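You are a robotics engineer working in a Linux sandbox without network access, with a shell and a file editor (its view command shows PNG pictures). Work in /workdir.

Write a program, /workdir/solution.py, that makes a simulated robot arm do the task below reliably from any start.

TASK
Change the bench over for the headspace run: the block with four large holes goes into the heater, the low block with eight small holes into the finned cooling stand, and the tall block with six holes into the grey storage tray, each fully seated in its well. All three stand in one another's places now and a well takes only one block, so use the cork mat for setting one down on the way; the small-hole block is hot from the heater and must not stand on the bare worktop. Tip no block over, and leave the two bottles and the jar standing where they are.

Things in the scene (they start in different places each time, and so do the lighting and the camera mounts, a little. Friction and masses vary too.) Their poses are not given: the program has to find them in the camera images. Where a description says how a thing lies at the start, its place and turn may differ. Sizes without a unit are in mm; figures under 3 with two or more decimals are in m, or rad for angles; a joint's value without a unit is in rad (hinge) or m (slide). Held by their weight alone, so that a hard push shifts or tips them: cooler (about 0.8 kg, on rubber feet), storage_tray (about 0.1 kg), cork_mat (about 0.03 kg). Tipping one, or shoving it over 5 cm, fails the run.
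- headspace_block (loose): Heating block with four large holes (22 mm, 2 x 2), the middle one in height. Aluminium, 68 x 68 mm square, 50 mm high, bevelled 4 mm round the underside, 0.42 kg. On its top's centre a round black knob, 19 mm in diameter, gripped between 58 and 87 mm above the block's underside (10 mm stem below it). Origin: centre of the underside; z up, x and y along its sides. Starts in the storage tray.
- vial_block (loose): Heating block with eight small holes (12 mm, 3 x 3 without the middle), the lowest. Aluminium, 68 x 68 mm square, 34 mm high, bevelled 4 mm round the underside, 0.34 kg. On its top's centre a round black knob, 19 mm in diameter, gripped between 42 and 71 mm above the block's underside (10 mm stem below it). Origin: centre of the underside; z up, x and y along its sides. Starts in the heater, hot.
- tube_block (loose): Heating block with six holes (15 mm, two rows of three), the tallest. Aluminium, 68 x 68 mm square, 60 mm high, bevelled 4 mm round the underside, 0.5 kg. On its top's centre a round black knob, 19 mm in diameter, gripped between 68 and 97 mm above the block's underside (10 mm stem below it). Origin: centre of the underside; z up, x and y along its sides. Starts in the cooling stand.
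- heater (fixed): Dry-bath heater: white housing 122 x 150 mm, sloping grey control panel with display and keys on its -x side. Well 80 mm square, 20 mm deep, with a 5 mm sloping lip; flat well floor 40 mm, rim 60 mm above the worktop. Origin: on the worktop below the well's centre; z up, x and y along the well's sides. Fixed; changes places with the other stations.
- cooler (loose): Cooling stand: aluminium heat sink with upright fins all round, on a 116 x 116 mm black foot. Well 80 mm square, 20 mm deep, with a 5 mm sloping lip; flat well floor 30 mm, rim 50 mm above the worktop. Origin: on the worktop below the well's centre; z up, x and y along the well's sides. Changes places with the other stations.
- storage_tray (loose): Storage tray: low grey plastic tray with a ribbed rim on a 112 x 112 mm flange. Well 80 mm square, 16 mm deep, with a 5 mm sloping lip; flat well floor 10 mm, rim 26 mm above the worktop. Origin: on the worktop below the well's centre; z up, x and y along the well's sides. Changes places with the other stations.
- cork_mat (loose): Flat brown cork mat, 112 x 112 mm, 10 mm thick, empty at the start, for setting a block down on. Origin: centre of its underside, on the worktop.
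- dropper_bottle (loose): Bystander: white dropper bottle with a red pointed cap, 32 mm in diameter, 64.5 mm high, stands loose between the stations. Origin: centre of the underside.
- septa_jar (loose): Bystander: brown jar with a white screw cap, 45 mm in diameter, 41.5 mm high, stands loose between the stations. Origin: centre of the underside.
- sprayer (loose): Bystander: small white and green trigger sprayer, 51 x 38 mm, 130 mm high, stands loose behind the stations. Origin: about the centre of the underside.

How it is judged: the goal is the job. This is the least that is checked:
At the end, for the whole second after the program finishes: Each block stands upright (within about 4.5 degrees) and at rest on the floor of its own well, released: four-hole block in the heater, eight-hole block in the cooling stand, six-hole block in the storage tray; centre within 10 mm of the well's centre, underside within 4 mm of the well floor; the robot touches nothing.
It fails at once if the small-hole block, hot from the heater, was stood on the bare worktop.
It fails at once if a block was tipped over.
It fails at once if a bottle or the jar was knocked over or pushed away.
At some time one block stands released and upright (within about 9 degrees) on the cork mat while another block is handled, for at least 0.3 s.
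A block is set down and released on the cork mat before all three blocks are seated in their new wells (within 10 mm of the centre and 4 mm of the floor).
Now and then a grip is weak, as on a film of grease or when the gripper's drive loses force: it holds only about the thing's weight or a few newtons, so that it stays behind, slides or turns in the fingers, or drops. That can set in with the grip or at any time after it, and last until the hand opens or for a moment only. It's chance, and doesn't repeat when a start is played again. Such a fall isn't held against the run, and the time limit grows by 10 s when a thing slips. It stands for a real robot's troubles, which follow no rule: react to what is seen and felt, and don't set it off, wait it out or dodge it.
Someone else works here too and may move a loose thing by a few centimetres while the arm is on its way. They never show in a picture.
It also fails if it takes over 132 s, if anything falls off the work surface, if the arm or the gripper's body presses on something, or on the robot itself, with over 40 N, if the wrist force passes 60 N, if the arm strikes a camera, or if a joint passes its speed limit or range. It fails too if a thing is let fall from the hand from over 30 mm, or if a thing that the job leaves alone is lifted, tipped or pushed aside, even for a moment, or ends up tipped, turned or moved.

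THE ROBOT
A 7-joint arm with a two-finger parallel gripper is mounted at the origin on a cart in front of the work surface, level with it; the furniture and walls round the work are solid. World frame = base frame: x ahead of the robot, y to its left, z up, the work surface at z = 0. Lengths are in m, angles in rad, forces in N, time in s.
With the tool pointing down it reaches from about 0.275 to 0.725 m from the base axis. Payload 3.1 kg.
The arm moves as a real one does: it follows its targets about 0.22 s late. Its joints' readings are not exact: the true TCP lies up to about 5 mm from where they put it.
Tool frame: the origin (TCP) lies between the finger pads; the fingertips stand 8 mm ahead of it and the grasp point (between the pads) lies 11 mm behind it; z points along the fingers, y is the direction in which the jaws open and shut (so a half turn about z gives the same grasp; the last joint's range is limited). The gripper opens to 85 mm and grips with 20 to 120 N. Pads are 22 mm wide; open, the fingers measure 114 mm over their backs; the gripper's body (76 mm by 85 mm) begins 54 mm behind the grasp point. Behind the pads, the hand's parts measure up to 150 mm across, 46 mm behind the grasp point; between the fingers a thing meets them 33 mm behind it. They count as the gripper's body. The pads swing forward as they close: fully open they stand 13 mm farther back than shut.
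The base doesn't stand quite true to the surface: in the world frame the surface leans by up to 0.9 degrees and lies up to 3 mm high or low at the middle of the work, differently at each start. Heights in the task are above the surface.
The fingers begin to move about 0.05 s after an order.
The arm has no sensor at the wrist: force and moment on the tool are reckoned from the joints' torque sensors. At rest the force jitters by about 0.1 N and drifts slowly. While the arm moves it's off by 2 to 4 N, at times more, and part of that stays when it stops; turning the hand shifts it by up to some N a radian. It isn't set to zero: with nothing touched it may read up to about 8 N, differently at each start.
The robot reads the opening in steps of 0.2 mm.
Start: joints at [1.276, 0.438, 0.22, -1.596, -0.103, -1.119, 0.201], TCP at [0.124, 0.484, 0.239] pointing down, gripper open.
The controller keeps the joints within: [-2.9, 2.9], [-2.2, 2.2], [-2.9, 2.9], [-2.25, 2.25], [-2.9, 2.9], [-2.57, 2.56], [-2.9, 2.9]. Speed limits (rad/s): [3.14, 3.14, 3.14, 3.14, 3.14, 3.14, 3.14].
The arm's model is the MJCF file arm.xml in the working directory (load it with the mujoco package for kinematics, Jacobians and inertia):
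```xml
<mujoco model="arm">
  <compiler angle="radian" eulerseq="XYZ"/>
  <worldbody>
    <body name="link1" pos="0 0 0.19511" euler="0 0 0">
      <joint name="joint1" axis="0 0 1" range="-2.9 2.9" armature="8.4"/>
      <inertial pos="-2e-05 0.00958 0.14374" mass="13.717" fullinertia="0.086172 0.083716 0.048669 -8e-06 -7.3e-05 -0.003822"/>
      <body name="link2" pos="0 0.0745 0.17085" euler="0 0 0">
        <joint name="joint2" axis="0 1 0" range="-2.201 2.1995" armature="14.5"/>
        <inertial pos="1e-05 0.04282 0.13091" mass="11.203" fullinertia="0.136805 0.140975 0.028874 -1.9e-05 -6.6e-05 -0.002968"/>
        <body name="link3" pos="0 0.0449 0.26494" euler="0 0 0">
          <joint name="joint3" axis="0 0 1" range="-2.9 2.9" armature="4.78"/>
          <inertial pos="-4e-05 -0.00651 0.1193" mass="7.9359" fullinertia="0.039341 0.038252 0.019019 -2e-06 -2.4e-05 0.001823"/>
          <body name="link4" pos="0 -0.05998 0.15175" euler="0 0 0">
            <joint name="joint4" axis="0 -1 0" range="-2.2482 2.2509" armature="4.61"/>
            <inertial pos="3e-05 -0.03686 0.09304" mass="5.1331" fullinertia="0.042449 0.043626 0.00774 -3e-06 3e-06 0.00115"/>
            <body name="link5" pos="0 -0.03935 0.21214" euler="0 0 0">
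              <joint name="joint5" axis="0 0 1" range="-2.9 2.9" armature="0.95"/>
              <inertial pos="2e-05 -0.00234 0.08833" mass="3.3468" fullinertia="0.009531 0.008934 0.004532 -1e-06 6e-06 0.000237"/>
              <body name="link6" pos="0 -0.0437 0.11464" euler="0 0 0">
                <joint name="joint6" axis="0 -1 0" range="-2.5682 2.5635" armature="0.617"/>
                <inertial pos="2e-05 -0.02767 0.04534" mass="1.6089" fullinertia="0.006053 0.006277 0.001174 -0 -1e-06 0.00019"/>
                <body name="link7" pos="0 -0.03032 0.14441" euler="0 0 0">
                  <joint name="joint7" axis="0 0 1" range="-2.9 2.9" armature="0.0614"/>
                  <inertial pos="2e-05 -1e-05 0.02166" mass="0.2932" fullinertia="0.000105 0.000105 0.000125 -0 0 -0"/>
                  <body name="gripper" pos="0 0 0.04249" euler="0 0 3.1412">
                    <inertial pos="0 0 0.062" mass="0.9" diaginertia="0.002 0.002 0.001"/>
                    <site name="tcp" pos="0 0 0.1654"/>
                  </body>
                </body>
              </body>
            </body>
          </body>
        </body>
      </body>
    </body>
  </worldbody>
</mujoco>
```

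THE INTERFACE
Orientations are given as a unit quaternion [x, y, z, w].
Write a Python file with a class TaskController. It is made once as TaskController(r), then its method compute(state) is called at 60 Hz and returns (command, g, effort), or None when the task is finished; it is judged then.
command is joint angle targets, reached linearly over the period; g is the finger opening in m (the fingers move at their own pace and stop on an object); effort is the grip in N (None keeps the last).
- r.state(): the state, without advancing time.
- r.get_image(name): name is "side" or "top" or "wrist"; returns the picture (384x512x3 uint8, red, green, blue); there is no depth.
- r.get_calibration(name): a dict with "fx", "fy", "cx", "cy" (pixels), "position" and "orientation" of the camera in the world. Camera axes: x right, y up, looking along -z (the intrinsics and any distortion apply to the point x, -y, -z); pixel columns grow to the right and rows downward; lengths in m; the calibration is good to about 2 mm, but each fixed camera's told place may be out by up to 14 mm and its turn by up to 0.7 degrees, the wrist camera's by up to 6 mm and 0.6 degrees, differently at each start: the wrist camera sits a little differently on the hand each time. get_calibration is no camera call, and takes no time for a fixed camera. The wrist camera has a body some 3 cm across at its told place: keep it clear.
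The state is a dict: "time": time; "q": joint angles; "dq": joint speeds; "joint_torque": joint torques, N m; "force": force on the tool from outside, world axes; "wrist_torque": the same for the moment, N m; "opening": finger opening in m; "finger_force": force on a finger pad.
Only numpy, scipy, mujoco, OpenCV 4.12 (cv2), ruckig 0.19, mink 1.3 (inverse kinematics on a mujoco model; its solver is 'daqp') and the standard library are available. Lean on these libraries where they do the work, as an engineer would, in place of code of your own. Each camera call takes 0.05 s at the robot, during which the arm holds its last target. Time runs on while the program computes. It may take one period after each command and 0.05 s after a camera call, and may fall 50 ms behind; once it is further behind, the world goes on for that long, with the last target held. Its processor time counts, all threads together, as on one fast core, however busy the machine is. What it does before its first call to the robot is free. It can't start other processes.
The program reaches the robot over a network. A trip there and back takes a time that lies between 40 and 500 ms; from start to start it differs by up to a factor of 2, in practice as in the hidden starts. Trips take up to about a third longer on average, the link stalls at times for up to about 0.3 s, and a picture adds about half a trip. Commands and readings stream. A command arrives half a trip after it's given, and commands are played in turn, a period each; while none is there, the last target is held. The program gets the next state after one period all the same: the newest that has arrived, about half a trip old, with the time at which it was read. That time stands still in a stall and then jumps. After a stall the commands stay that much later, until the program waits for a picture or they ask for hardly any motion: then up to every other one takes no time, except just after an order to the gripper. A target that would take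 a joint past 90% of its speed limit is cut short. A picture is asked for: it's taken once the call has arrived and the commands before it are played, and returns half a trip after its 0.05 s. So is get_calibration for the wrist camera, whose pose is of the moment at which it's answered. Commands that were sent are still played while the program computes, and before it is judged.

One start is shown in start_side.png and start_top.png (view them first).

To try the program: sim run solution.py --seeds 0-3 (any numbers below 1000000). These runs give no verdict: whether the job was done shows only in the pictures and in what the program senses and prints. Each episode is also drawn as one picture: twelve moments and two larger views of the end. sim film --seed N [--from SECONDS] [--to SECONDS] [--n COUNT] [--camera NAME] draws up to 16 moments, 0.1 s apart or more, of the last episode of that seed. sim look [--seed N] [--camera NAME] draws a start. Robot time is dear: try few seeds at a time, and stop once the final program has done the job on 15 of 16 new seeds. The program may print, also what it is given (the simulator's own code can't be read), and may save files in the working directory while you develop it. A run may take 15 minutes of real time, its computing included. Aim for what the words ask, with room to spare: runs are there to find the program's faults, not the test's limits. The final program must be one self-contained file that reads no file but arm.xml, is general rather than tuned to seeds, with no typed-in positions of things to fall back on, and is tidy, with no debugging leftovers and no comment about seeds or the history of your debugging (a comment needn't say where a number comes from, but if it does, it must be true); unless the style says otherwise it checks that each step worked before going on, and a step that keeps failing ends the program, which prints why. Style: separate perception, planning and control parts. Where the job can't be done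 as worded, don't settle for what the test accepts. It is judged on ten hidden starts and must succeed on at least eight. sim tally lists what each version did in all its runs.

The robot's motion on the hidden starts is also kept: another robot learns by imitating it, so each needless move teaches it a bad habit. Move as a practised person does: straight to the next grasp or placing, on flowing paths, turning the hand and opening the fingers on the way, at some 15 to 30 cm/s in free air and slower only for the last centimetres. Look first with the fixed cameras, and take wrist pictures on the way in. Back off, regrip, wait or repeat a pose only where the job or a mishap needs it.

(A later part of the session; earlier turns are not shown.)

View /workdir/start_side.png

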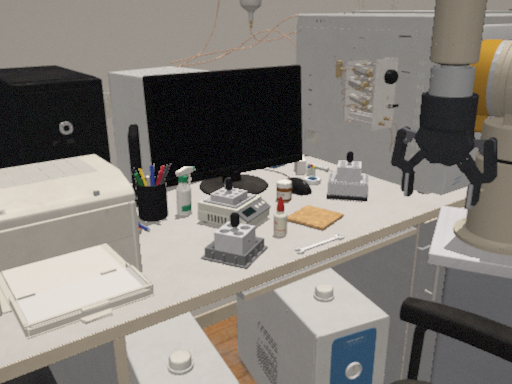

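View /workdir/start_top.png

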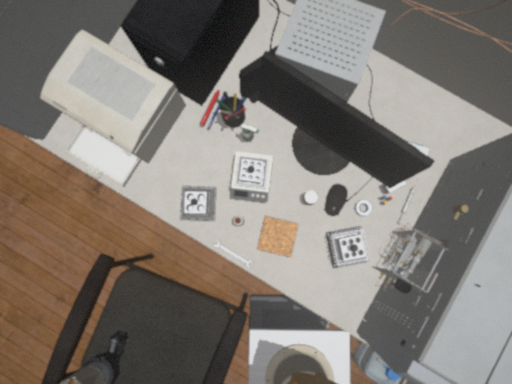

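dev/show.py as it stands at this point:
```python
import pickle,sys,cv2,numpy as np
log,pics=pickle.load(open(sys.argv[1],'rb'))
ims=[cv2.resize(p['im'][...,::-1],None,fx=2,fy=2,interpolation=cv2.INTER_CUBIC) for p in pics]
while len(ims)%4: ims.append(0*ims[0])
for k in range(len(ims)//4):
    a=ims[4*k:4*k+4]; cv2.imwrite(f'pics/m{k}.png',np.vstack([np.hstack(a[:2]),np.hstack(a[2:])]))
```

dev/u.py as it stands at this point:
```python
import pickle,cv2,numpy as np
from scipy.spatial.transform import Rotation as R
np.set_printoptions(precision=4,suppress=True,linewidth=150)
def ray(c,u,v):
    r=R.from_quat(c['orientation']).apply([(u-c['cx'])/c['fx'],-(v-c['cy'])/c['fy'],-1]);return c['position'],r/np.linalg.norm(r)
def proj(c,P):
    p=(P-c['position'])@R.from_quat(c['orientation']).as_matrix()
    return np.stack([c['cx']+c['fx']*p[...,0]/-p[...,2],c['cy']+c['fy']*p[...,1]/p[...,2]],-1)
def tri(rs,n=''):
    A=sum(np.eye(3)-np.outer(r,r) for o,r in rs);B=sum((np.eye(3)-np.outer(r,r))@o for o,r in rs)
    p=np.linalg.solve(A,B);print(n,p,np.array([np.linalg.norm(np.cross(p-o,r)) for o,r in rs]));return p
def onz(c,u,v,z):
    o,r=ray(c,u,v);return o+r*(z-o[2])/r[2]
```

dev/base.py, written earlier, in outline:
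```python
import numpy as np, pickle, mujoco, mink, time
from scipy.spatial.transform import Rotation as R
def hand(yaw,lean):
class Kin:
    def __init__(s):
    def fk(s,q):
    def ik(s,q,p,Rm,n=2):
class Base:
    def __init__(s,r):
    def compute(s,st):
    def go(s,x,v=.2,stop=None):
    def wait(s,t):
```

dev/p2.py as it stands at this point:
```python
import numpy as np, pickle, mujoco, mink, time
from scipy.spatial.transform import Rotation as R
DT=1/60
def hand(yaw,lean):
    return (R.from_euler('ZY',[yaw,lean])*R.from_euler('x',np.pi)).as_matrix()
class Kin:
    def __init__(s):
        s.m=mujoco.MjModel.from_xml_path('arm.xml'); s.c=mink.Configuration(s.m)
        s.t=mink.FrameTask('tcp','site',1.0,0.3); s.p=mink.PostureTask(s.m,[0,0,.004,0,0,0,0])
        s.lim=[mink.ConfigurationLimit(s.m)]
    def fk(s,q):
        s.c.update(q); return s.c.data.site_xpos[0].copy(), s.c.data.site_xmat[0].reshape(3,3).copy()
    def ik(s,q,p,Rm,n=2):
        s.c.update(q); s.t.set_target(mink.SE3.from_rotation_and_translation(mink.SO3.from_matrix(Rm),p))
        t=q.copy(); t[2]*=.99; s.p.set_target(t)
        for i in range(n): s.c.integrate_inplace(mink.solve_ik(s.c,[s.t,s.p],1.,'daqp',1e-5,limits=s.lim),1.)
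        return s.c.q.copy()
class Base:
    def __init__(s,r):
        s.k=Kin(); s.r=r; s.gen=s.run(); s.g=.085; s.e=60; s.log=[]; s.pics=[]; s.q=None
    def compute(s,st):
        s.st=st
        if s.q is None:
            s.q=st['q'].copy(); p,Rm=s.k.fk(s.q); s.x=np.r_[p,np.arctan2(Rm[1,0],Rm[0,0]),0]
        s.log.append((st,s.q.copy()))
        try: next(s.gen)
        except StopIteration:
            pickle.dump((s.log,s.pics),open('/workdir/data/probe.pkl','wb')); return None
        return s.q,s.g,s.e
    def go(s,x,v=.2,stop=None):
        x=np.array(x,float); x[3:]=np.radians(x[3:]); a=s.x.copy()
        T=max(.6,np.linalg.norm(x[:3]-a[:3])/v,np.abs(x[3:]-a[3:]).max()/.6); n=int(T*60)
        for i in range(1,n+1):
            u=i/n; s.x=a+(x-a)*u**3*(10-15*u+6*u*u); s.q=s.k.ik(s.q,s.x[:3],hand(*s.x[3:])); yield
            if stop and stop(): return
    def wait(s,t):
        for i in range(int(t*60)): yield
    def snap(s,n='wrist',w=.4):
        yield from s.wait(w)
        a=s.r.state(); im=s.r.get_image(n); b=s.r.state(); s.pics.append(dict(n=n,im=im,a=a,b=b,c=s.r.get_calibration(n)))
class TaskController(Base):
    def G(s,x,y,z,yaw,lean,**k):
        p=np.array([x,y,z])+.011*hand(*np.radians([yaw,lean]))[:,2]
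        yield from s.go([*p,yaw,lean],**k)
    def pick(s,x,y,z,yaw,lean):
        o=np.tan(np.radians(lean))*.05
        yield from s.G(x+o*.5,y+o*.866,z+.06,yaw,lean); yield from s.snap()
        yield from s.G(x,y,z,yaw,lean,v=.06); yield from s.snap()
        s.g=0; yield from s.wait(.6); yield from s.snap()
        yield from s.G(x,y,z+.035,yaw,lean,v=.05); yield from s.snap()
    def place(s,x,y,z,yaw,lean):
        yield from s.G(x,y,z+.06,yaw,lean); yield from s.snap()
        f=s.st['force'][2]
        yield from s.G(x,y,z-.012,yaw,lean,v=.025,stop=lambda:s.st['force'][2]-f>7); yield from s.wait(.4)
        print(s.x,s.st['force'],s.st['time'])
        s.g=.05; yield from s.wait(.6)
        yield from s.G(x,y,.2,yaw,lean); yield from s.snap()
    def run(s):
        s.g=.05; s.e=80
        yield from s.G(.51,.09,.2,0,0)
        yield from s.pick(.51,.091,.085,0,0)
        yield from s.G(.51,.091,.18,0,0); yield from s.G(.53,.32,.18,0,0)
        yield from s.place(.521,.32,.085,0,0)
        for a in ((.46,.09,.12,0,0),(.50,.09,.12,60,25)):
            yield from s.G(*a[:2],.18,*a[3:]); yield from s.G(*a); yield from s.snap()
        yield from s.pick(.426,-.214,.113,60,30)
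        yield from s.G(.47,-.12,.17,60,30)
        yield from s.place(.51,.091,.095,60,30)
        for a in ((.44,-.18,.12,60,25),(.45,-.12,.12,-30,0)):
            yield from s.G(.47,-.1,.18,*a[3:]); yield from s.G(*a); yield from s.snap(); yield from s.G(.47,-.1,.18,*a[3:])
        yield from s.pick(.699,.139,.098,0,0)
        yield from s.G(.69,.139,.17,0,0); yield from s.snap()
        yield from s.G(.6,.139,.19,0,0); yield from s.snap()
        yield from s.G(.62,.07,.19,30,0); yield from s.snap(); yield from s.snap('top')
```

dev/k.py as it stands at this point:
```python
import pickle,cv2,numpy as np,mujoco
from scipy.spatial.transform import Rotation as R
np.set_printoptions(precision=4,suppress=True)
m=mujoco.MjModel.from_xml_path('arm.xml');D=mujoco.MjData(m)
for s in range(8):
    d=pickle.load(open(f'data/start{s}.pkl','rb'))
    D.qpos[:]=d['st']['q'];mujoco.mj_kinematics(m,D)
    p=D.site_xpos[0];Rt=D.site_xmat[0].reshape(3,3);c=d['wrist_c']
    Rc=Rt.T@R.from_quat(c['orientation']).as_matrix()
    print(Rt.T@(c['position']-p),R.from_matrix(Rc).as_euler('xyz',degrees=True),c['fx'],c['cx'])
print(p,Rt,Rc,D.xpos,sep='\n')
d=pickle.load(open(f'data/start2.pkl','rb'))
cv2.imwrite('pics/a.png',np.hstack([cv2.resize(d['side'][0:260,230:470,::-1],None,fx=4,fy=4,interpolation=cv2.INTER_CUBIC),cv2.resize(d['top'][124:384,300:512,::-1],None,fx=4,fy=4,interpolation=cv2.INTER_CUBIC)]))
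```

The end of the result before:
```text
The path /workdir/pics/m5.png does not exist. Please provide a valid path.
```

```bash
cd /workdir; rm pics/m?.png; python - <<'E'
s=open('dev/p2.py').read()
s=s.replace("c=s.r.get_calibration(n)))","c=s.r.get_calibration(n)))\n        pickle.dump((s.log,s.pics),open('/workdir/data/probe.pkl','wb'))")
s=s.replace("""        f=s.st['force'][2]
        yield from s.G(x,y,z-.012,yaw,lean,v=.025,stop=lambda:s.st['force'][2]-f>7); yield from s.wait(.4)
""","""        s.e=30
        yield from s.G(x,y,z+.02,yaw,lean,v=.04); yield from s.wait(.3)
        f=s.st['force'][2]
        for i in range(400):
            s.x[2]-=.006/60; s.q=s.k.ik(s.q,s.x[:3],hand(*s.x[3:])); yield
            if s.st['force'][2]-f>7: break
        yield from s.wait(.4); s.e=80
""")
open('dev/p2.py','w').write(s)
E
sim run dev/p2.py --seeds 2; cp data/probe.pkl data/p2.pkl; python dev/show.py data/p2.pkl; ls pics; python -c "import matplotlib"
```

```text
seed 2: ran (58.13 s, 1.1 s of it while the program computed)
  peaks (forces smoothed over 0.04 s; joint_speed as a share of its limit): {'wrist_N': 19.54, 'joint_speed': 0.41}
  printed:
    [0.521  0.32   0.0751 0.     0.    ] [-4.91078218 -1.38953364 10.00068739] 15.625
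    [0.50725    0.08623686 0.08407372 1.04719755 0.52359878] [-3.41184466  4.30073917 16.80979387] 36.4333
seed 2 drawn, picture: /workdir/pics/film_21_2.png
1 run
a.png
film_19_2.png
film_20_2.png
film_21_2.png
look_1.png
look_2.png
look_3.png
look_4.png
m0.png
m1.png
m2.png
m3.png
m4.png
m5.png
Traceback (most recent call last):
  File "<string>", line 1, in <module>
    import matplotlib
ModuleNotFoundError: No module named 'matplotlib'
```

```bash
cd /workdir; cat > dev/t3.py <<'E'
from u import *
from base import Kin
log,P=pickle.load(open('data/p2.pkl','rb'))
ims=[cv2.putText(p['im'][...,::-1].copy(),str(i),(5,20),0,.7,(0,0,255),2) for i,p in enumerate(P)]
cv2.imwrite('pics/a.png',np.vstack([np.hstack(ims[4*k:4*k+4]) for k in range(6)]))
k=Kin()
for st,q in log[::3]:
    t=st['time']
    if 5<t<9.6 or 14.7<t<16.3: print(t,(k.fk(q)[0]*1e3).round(1),(k.fk(st['q'])[0]*1e3).round(1),st['force'].round(1),round(st['opening'],4),round(st['finger_force'],1))
E
python dev/t3.py
```

View /workdir/pics/a.png

```text
5.0333 [510.  91.  74.] [509.7  91.1  76.6] [-1.3 -0.1 -3.4] 0.0499 0.0
5.0917 [510.  91.  74.] [509.9  91.2  75.6] [-0.9 -1.5 -2.5] 0.0499 0.0
5.1417 [510.  91.  74.] [510.1  91.2  75.2] [-1.3 -1.8 -1.8] 0.0499 0.0
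5.1833 [510.  91.  74.] [510.1  91.1  75. ] [-1.2 -1.6 -1.6] 0.0499 0.0
5.2417 [510.  91.  74.] [510.2  90.9  74.8] [-2.2 -1.9 -1. ] 0.0499 0.0
5.2917 [510.  91.  74.] [510.2  91.   74.7] [-2.  -1.3 -1.3] 0.0499 0.0
5.5083 [510.  91.  74.] [510.1  91.   74.2] [-2.9 -1.3 -0.5] 0.0499 0.0
5.5583 [510.  91.  74.] [510.1  90.9  74.2] [-3.  -1.1 -0.2] 0.0499 0.0
5.6083 [510.  91.  74.] [510.   90.9  74.1] [-2.8 -1.2 -0.7] 0.0453 0.0
5.6583 [510.  91.  74.] [510.   90.9  74.1] [-2.8 -1.2 -0.4] 0.0381 0.0
5.7083 [510.  91.  74.] [510.   90.9  74.1] [-2.7 -1.4 -0.2] 0.0306 0.0
5.7583 [510.  91.  74.] [510.   90.9  74.1] [-3.  -1.   1.9] 0.0229 1.6
5.8083 [510.  91.  74.] [510.2  91.1  74.3] [-4.4 -1.4 12.6] 0.0163 69.2
5.85 [510.  91.  74.] [510.3  91.   74.4] [-3.  -1.   5.7] 0.0158 78.5
5.9083 [510.  91.  74.] [510.3  91.   74.4] [-2.9 -0.7  5.8] 0.0158 78.7
5.9583 [510.  91.  74.] [510.3  91.   74.4] [-3.6 -1.1  8.3] 0.0158 78.7
6.0 [510.  91.  74.] [510.3  91.   74.4] [-3.5 -0.7  7.5] 0.0158 78.7
6.0583 [510.  91.  74.] [510.3  91.   74.4] [-3.2 -1.1  7. ] 0.0158 78.6
6.1083 [510.  91.  74.] [510.3  91.   74.4] [-3.4 -0.5  7.4] 0.0158 78.7
6.1583 [510.  91.  74.] [510.3  91.   74.4] [-3.2 -0.8  7.4] 0.0158 78.7
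6.2083 [510.  91.  74.] [510.3  91.   74.4] [-3.2 -0.7  7.4] 0.0158 78.7
6.2583 [510.  91.  74.] [510.3  91.   74.4] [-2.9 -1.   7.3] 0.0158 78.7
6.3083 [510.  91.  74.] [510.3  91.   74.4] [-3.  -1.   7.2] 0.0158 78.7
6.3583 [510.  91.  74.] [510.3  91.   74.4] [-2.9 -1.2  7.1] 0.0158 78.7
6.4083 [510.  91.  74.] [510.3  91.   74.4] [-2.9 -1.1  7.1] 0.0158 78.7
6.45 [510.  91.  74.] [510.3  91.   74.4] [-3.  -1.   7.3] 0.0158 78.7
6.6667 [510.  91.  74.] [510.3  91.   74.4] [-3.1 -1.1  7.1] 0.0158 78.7
6.7167 [510.   91.   74.5] [510.3  91.   74.4] [-3.  -1.1  7.1] 0.0158 78.7
6.7583 [510.   91.   75.8] [510.3  91.   74.4] [-3.  -1.1  7. ] 0.0158 78.7
6.8167 [510.   91.   78.1] [510.3  91.   74.4] [-2.9 -1.   7.1] 0.0158 78.7
6.8667 [510.   91.   81.3] [510.3  91.   74.4] [-3.  -1.1  7.2] 0.0158 78.7
6.9167 [510.   91.   85.4] [510.3  91.   74.4] [-2.9 -1.   7.2] 0.0158 78.7
6.9667 [510.   91.   89.9] [510.3  91.   74.4] [-3.  -1.1  7.1] 0.0158 78.7
7.0083 [510.   91.   94.6] [510.3  91.   74.4] [-0.1 -1.4  2.6] 0.0158 78.0
7.0583 [510.  91.  99.] [508.2  90.7  74.8] [-0.6 -1.9 -8.3] 0.0158 78.0
7.1167 [510.   91.  102.8] [505.4  89.8  77.6] [-3.2 -0.8 -8. ] 0.0158 78.1
7.1583 [510.   91.  105.8] [505.4  89.7  81.2] [-2.2 -1.2 -7.1] 0.0158 78.1
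7.2167 [510.   91.  107.8] [506.5  90.   87.2] [-2.6 -1.3 -7.7] 0.0158 78.1
7.2583 [510.   91.  108.7] [507.8  90.4  91.7] [-2.7 -0.7 -7.4] 0.0158 78.1
7.3167 [510.  91. 109.] [509.3  90.8  97.4] [-2.5 -1.3 -6.9] 0.0158 78.1
7.3583 [510.  91. 109.] [509.8  90.9 100.7] [-0.9  1.  -6.8] 0.0158 78.1
7.4167 [510.  91. 109.] [510.   91.  103.9] [-1.  -0.9 -6.4] 0.0158 78.1
7.4583 [510.  91. 109.] [509.9  91.  105.4] [-2.6 -1.  -7.9] 0.0158 78.1
7.5167 [510.  91. 109.] [509.8  90.9 106.7] [-2.4 -1.7 -8. ] 0.0158 78.1
7.5667 [510.  91. 109.] [509.6  90.9 107.3] [-3.8 -1.6 -7.3] 0.0158 78.1
7.6167 [510.  91. 109.] [509.5  90.9 107.7] [-2.6 -2.2 -7.1] 0.0158 78.1
7.6667 [510.  91. 109.] [509.5  90.9 108. ] [-2.4 -1.9 -8.2] 0.0158 78.1
7.7167 [510.  91. 109.] [509.5  90.9 108.2] [-2.  -2.2 -8.7] 0.0158 78.1
7.925 [510.   91.  109.1] [509.7  91.  108.7] [-2.2 -2.  -8.6] 0.0158 78.1
7.975 [510.   91.  110.3] [509.7  91.  108.8] [-2.2 -2.2 -8.1] 0.0158 78.1
8.025 [510.   91.  113.6] [509.8  91.  108.9] [-1.9 -2.3 -8. ] 0.0158 78.1
8.075 [510.   91.  119.2] [509.7  91.  108.9] [-2.1 -1.7 -7.4] 0.0158 78.1
8.125 [510.   91.  126.9] [509.5  90.9 109.3] [-2.4 -1.8 -7.1] 0.0158 78.1
8.175 [510.   91.  135.9] [509.2  90.9 110.4] [-2.3 -1.8 -9.1] 0.0158 78.1
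8.225 [510.   91.  145.2] [508.8  90.8 113. ] [-2.5 -2.7 -9.7] 0.0158 78.1
8.275 [510.   91.  153.8] [508.7  90.7 117.3] [-1.8 -1.5 -7.9] 0.0158 78.1
8.325 [510.   91.  160.9] [509.   90.6 123.4] [-1.  -1.7 -9. ] 0.0158 78.1
8.375 [510.   91.  165.8] [509.6  90.6 130.9] [-1.6 -1.6 -7.5] 0.0158 78.1
8.425 [510.   91.  168.3] [510.2  90.7 139. ] [ 0.4 -1.8 -7.4] 0.0158 78.1
8.475 [510.  91. 169.] [510.7  90.8 146.8] [-1.7 -1.6 -5.1] 0.0158 78.1
8.525 [510.   91.1 169. ] [511.1  90.9 153.9] [-3.4 -2.2 -7.1] 0.0158 78.1
8.5667 [510.1  91.8 169. ] [511.3  91.1 158.7] [-2.6 -2.2 -6.7] 0.0158 78.1
8.625 [510.3  94.1 169. ] [511.4  91.4 163.3] [-2.4 -2.4 -5.3] 0.0158 78.1
8.675 [510.7  98.5 169. ] [511.   91.5 165.4] [-1.6 -0.7 -6.6] 0.0158 78.1
8.725 [511.3 105.3 169. ] [510.4  91.5 166.5] [-1.7 -1.8 -8.3] 0.0158 78.1
8.775 [512.1 114.7 169. ] [510.1  91.6 167. ] [-1.  -2.7 -9. ] 0.0158 78.1
8.825 [513.1 126.6 169. ] [510.1  92.4 167.5] [-0.6 -3.7 -7.6] 0.0158 78.1
8.875 [514.3 140.7 169. ] [510.6  95.5 168.7] [-0.1 -2.3 -7.7] 0.0158 78.1
8.925 [515.7 156.8 169. ] [511.8 101.2 170.4] [-1.1 -3.7 -8.1] 0.0158 78.1
8.9667 [517.3 174.4 169. ] [513.1 107.8 171.8] [-1.4 -3.5 -6.1] 0.0158 78.1
9.0167 [518.9 192.9 169. ] [514.4 117.8 172.3] [-3.2 -4.6 -5.7] 0.0158 78.1
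9.075 [520.6 211.8 169. ] [515.4 131.7 172.1] [-2.5 -1.3 -6.6] 0.0158 78.1
9.125 [522.2 230.5 169. ] [516.6 145.4 172. ] [-1.5 -7.  -9. ] 0.0158 78.1
9.175 [523.8 248.5 169. ] [518.  160.8 171.9] [-2.2 -2.3 -6.9] 0.0158 78.1
9.225 [525.2 265.1 169. ] [519.7 177.5 171.9] [-1.8 -3.2 -8.3] 0.0158 78.1
9.275 [526.5 279.9 169. ] [521.3 195.1 171.8] [-1.2 -2.5 -6.3] 0.0158 78.1
9.325 [527.6 292.6 169. ] [522.9 213.1 171.8] [-1.5 -2.2 -5.7] 0.0158 78.1
9.375 [528.5 302.8 169. ] [524.3 230.9 171.6] [-2.5 -0.4 -5.9] 0.0158 78.1
9.4167 [529.2 310.5 169. ] [525.3 245.2 171.5] [-1.6 -2.1 -6.7] 0.0158 78.1
9.475 [529.6 315.7 169. ] [526.6 263.7 171.2] [-1.9 -0.8 -7.3] 0.0158 78.1
9.525 [529.9 318.6 169. ] [527.4 277.9 171. ] [-2.3 -2.5 -7.7] 0.0158 78.1
9.575 [530.  319.8 169. ] [528.  290.  170.7] [-1.8  0.  -6.6] 0.0158 78.1
14.7417 [521. 320.  78.] [521.  320.   79.5] [-0.3 -0.8 -7.2] 0.0158 77.6
14.7833 [521.  320.   77.7] [521.  320.   79.2] [-1.3 -0.5 -7.3] 0.0158 77.6
14.8333 [521.  320.   77.4] [521.  320.   78.9] [-2.  -1.4 -7.1] 0.0158 77.6
14.8917 [521.  320.   77.1] [521.  320.   78.6] [-1.1 -1.1 -6.6] 0.0158 77.6
14.9417 [521.  320.   76.8] [521.  320.   78.3] [-0.8 -1.1 -7.1] 0.0158 77.6
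14.9917 [521.  320.   76.5] [521. 320.  78.] [-1.6 -0.4 -6.4] 0.0158 77.6
15.0333 [521.  320.   76.2] [521.  320.   77.7] [-2.3 -0.3 -6.4] 0.0158 77.6
15.0917 [521.  320.   75.9] [521.1 320.   77.5] [-3.4  0.2 -2.6] 0.0158 78.1
15.1417 [521.  320.   75.6] [521.1 320.   77.4] [-4.1 -0.3 -1.5] 0.0158 78.2
15.1917 [521.  320.   75.3] [521.2 319.9  77.4] [-5.2 -0.8  0.7] 0.0158 78.4
15.2333 [521.  320.   75.1] [521.4 319.9  77.3] [-4.4 -1.5  2.9] 0.0158 78.7
15.2917 [521.  320.   75.1] [521.6 319.8  77.3] [-4.7 -1.5  4.9] 0.0158 79.1
15.3417 [521.  320.   75.1] [521.7 319.8  77.1] [-4.9 -1.6  7.2] 0.0158 79.5
15.3917 [521.  320.   75.1] [521.8 319.7  77. ] [-4.1 -1.8  8.2] 0.0158 79.8
15.4333 [521.  320.   75.1] [521.9 319.7  76.8] [-3.7 -1.7  8.1] 0.0158 80.1
15.4917 [521.  320.   75.1] [522.  319.7  76.7] [-4.2 -1.4 10. ] 0.0158 80.5
15.5417 [521.  320.   75.1] [522.  319.7  76.6] [-4.6 -1.5  9.8] 0.0158 80.6
15.5917 [521.  320.   75.1] [522.  319.7  76.6] [-4.9 -1.4  9.8] 0.0158 80.7
15.6417 [521.  320.   75.1] [522.  319.7  76.6] [-4.9 -1.4 10. ] 0.0158 80.7
15.6917 [521.  320.   75.1] [522.  319.7  76.6] [-4.9 -1.5 10.1] 0.0158 80.7
15.7417 [521.  320.   75.1] [522.1 319.9  76.4] [-2.2 -0.3 -0.2] 0.0183 0.3
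15.7833 [521.  320.   75.1] [521.8 320.   75.7] [-2.4  0.7 -1. ] 0.0242 0.0
15.8417 [521.  320.   75.1] [521.5 319.8  75.3] [-3.1  1.5 -1.6] 0.0328 0.0
15.8917 [521.  320.   75.1] [521.6 319.7  75.3] [-2.4  1.5 -0.9] 0.0403 0.0
15.9417 [521.  320.   75.1] [521.4 319.7  75.1] [-2.9  1.3 -1. ] 0.0477 0.0
15.9917 [521.  320.   75.1] [521.3 319.9  75.2] [-2.7  0.9  0.1] 0.0499 0.0
16.0417 [521.  320.   75.1] [521.4 319.9  75.2] [-3.   0.7  0.3] 0.0499 0.0
16.0833 [521.  320.   75.1] [521.4 319.8  75.2] [-2.9  0.6  0. ] 0.0499 0.0
16.1417 [521.  320.   75.1] [521.4 319.8  75.2] [-2.8  0.6 -0.1] 0.0499 0.0
16.1917 [521.  320.   75.1] [521.4 319.9  75.2] [-1.9  0.8  0.1] 0.0499 0.0
16.2417 [521.  320.   75.1] [521.4 319.9  75.2] [-1.7  0.2 -0.4] 0.0499 0.0
16.2833 [521.  320.   76.4] [521.4 319.8  75.2] [-1.5 -0.1 -0.7] 0.0499 0.0
```

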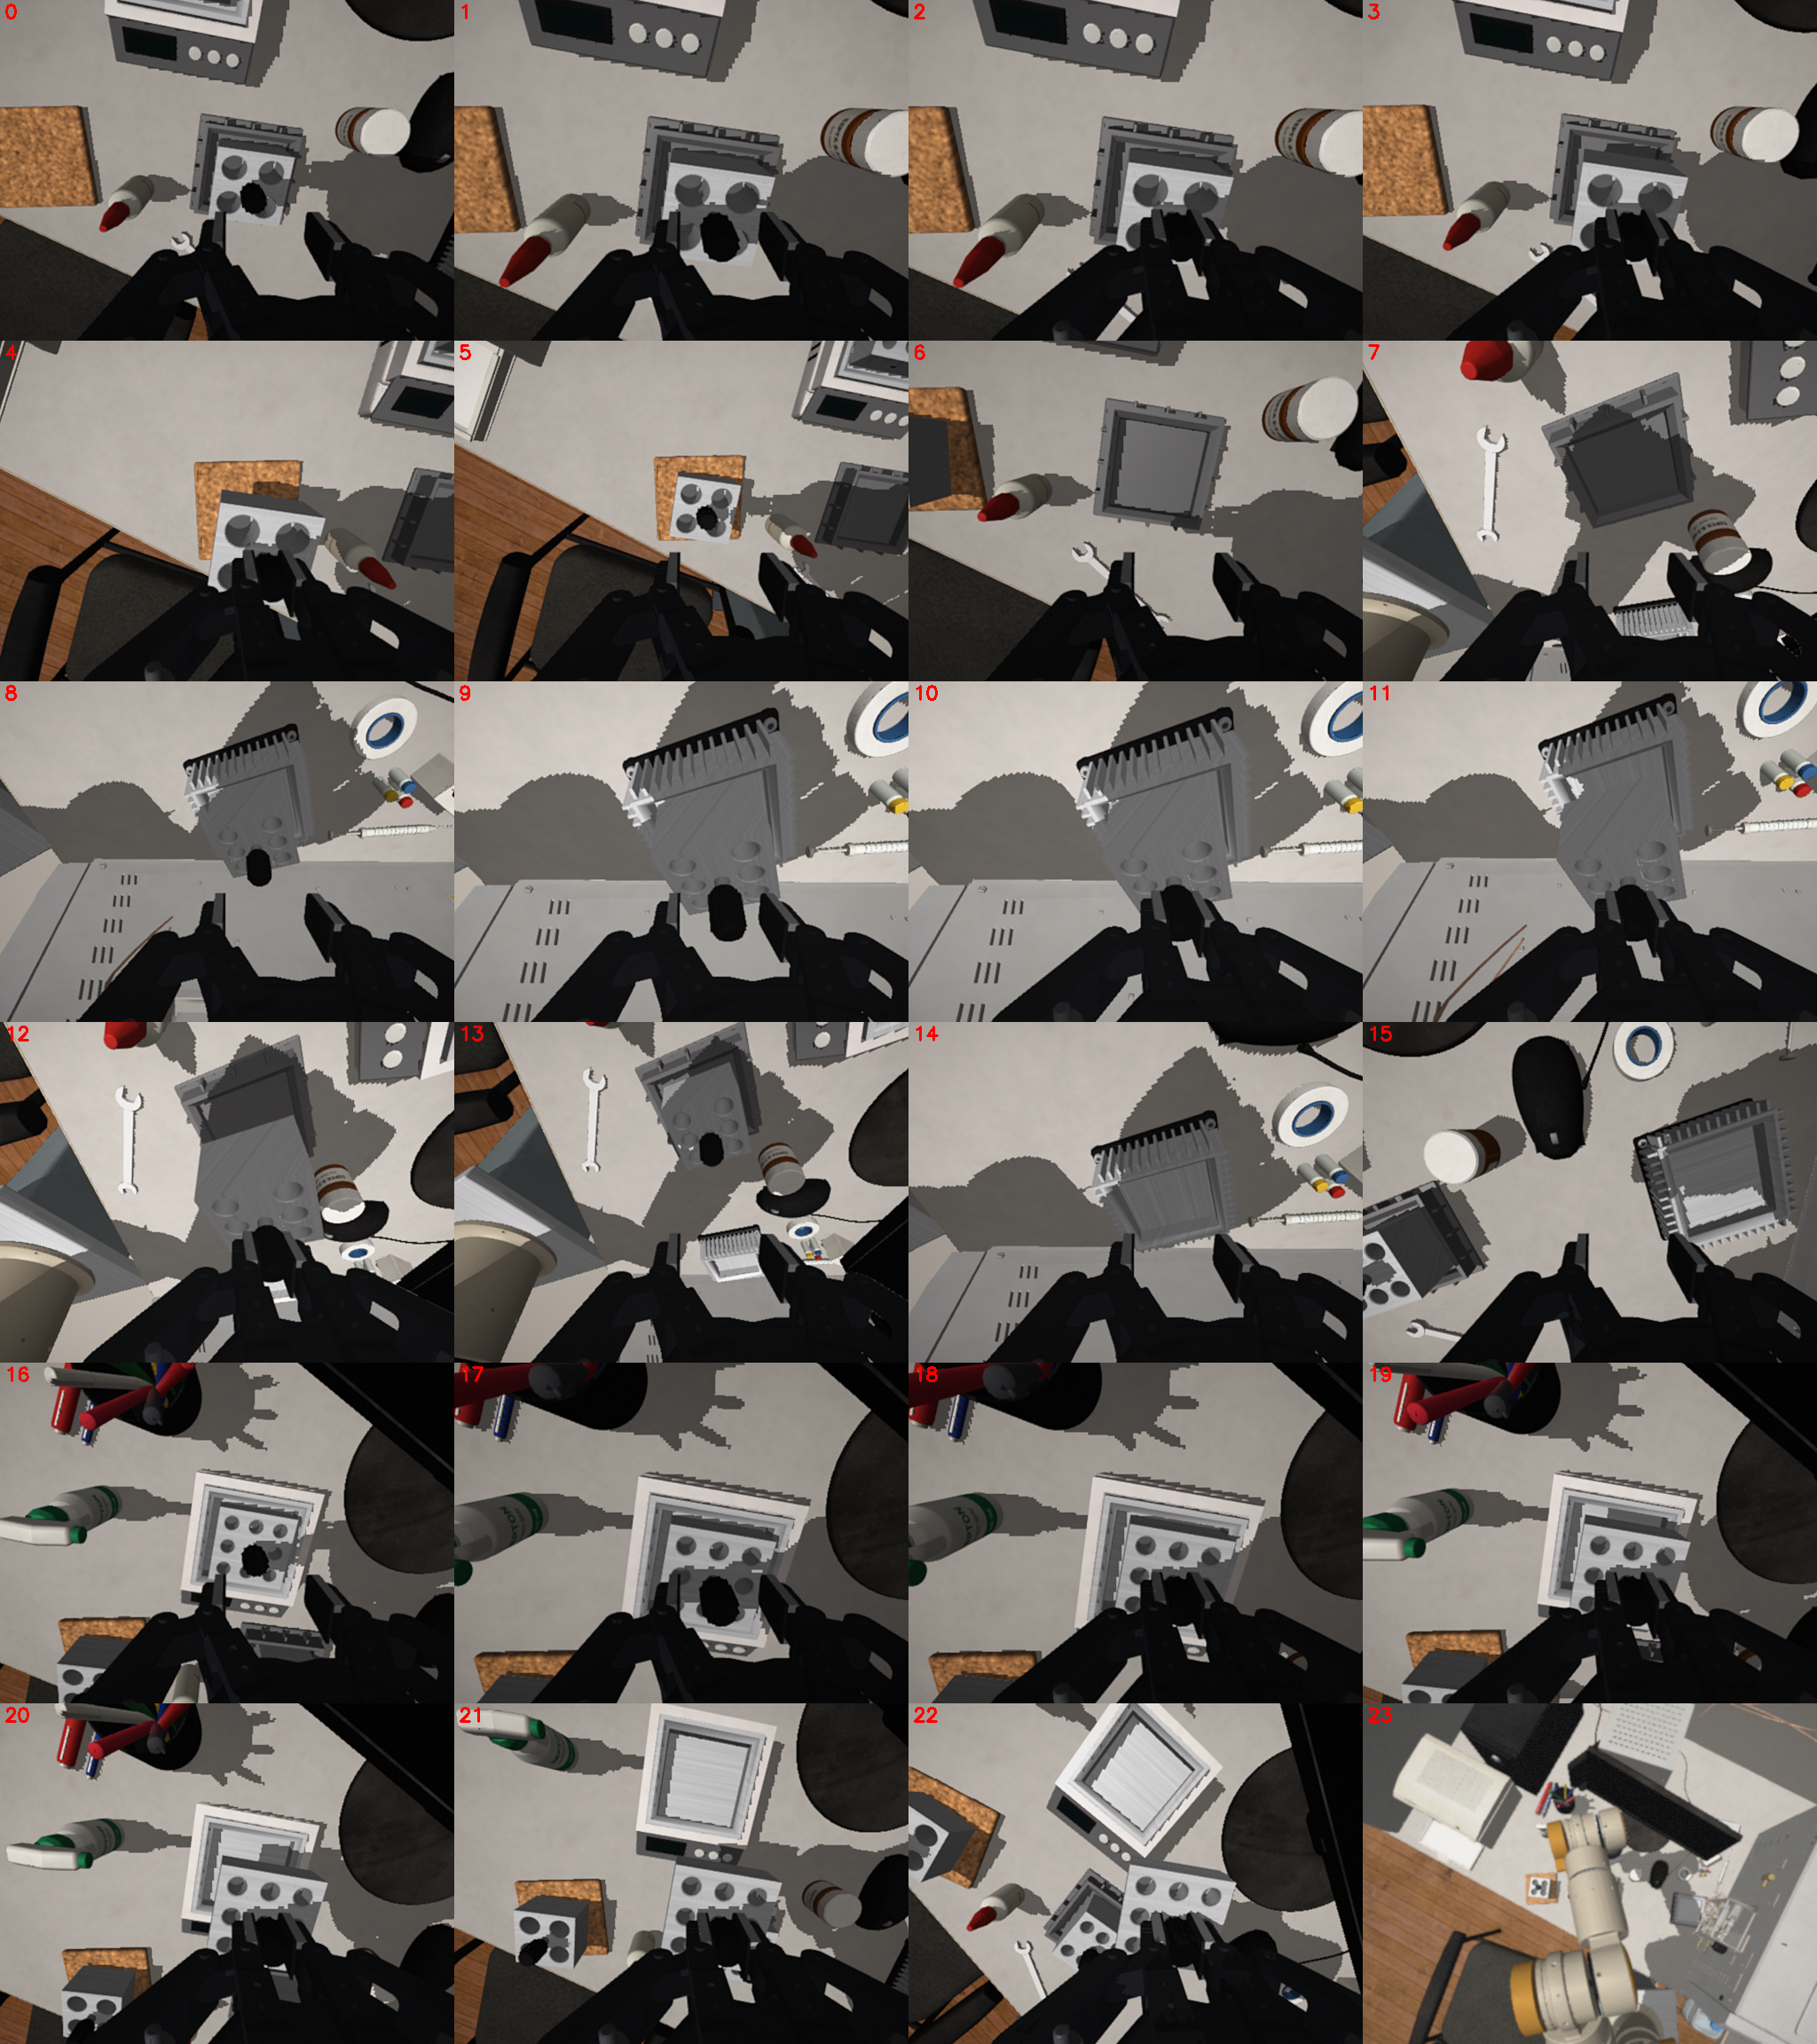

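```bash
cd /workdir; cat > dev/t4.py <<'E'
from u import *
_,P=pickle.load(open('data/p2.pkl','rb'));_,Q=pickle.load(open('data/p1.pkl','rb'))
def rect(p,x,y,z,yaw):
    g=np.arange(-100,100,1/3)*1e-3;X,Y=np.meshgrid(g,-g)
    W=R.from_euler('z',yaw,degrees=True).apply(np.stack([X,Y,0*X],-1).reshape(-1,3)).reshape(*X.shape,3)+[x,y,z]
    uv=proj(p['c'],W).astype('f4');im=cv2.remap(p['im'],uv[...,0],uv[...,1],cv2.INTER_CUBIC)[...,::-1]
    im=(255*(im/255.)**.7).astype('u1').copy()
    for i in range(0,600,30):
        for j in range(0,600,30): cv2.circle(im,(i,j),2 if i%150==0 and j%150==0 else 0,(0,0,255),-1 if i%150==0 and j%150==0 else 2)
    return im
a=[rect(P[0],.51,.091,.06,-6),rect(P[6],.51,.091,.026,-6),rect(Q[1],.699,.139,.074,-8),rect(P[21],.699,.139,.06,-8),rect(Q[5],.426,-.214,.09,-10),rect(P[15],.426,-.214,.05,-10)]
cv2.imwrite('pics/a.png',np.vstack([np.hstack(a[0::2]),np.hstack(a[1::2])]))
def crop(p,x,y): return cv2.resize((255*(p['im'][y:y+200,x:x+200,::-1]/255.)**.6).astype('u1'),None,fx=3.2,fy=3.2,interpolation=cv2.INTER_CUBIC)
a=[crop(Q[0],200,184),crop(P[14],190,80),crop(P[7],185,25),crop(P[0],100,0),crop(Q[0],312,140),crop(Q[5],0,0)]
cv2.imwrite('pics/b.png',np.vstack([np.hstack(a[:3]),np.hstack(a[3:])]))
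E
python dev/t4.py
```

View /workdir/pics/a.png

View /workdir/pics/b.png

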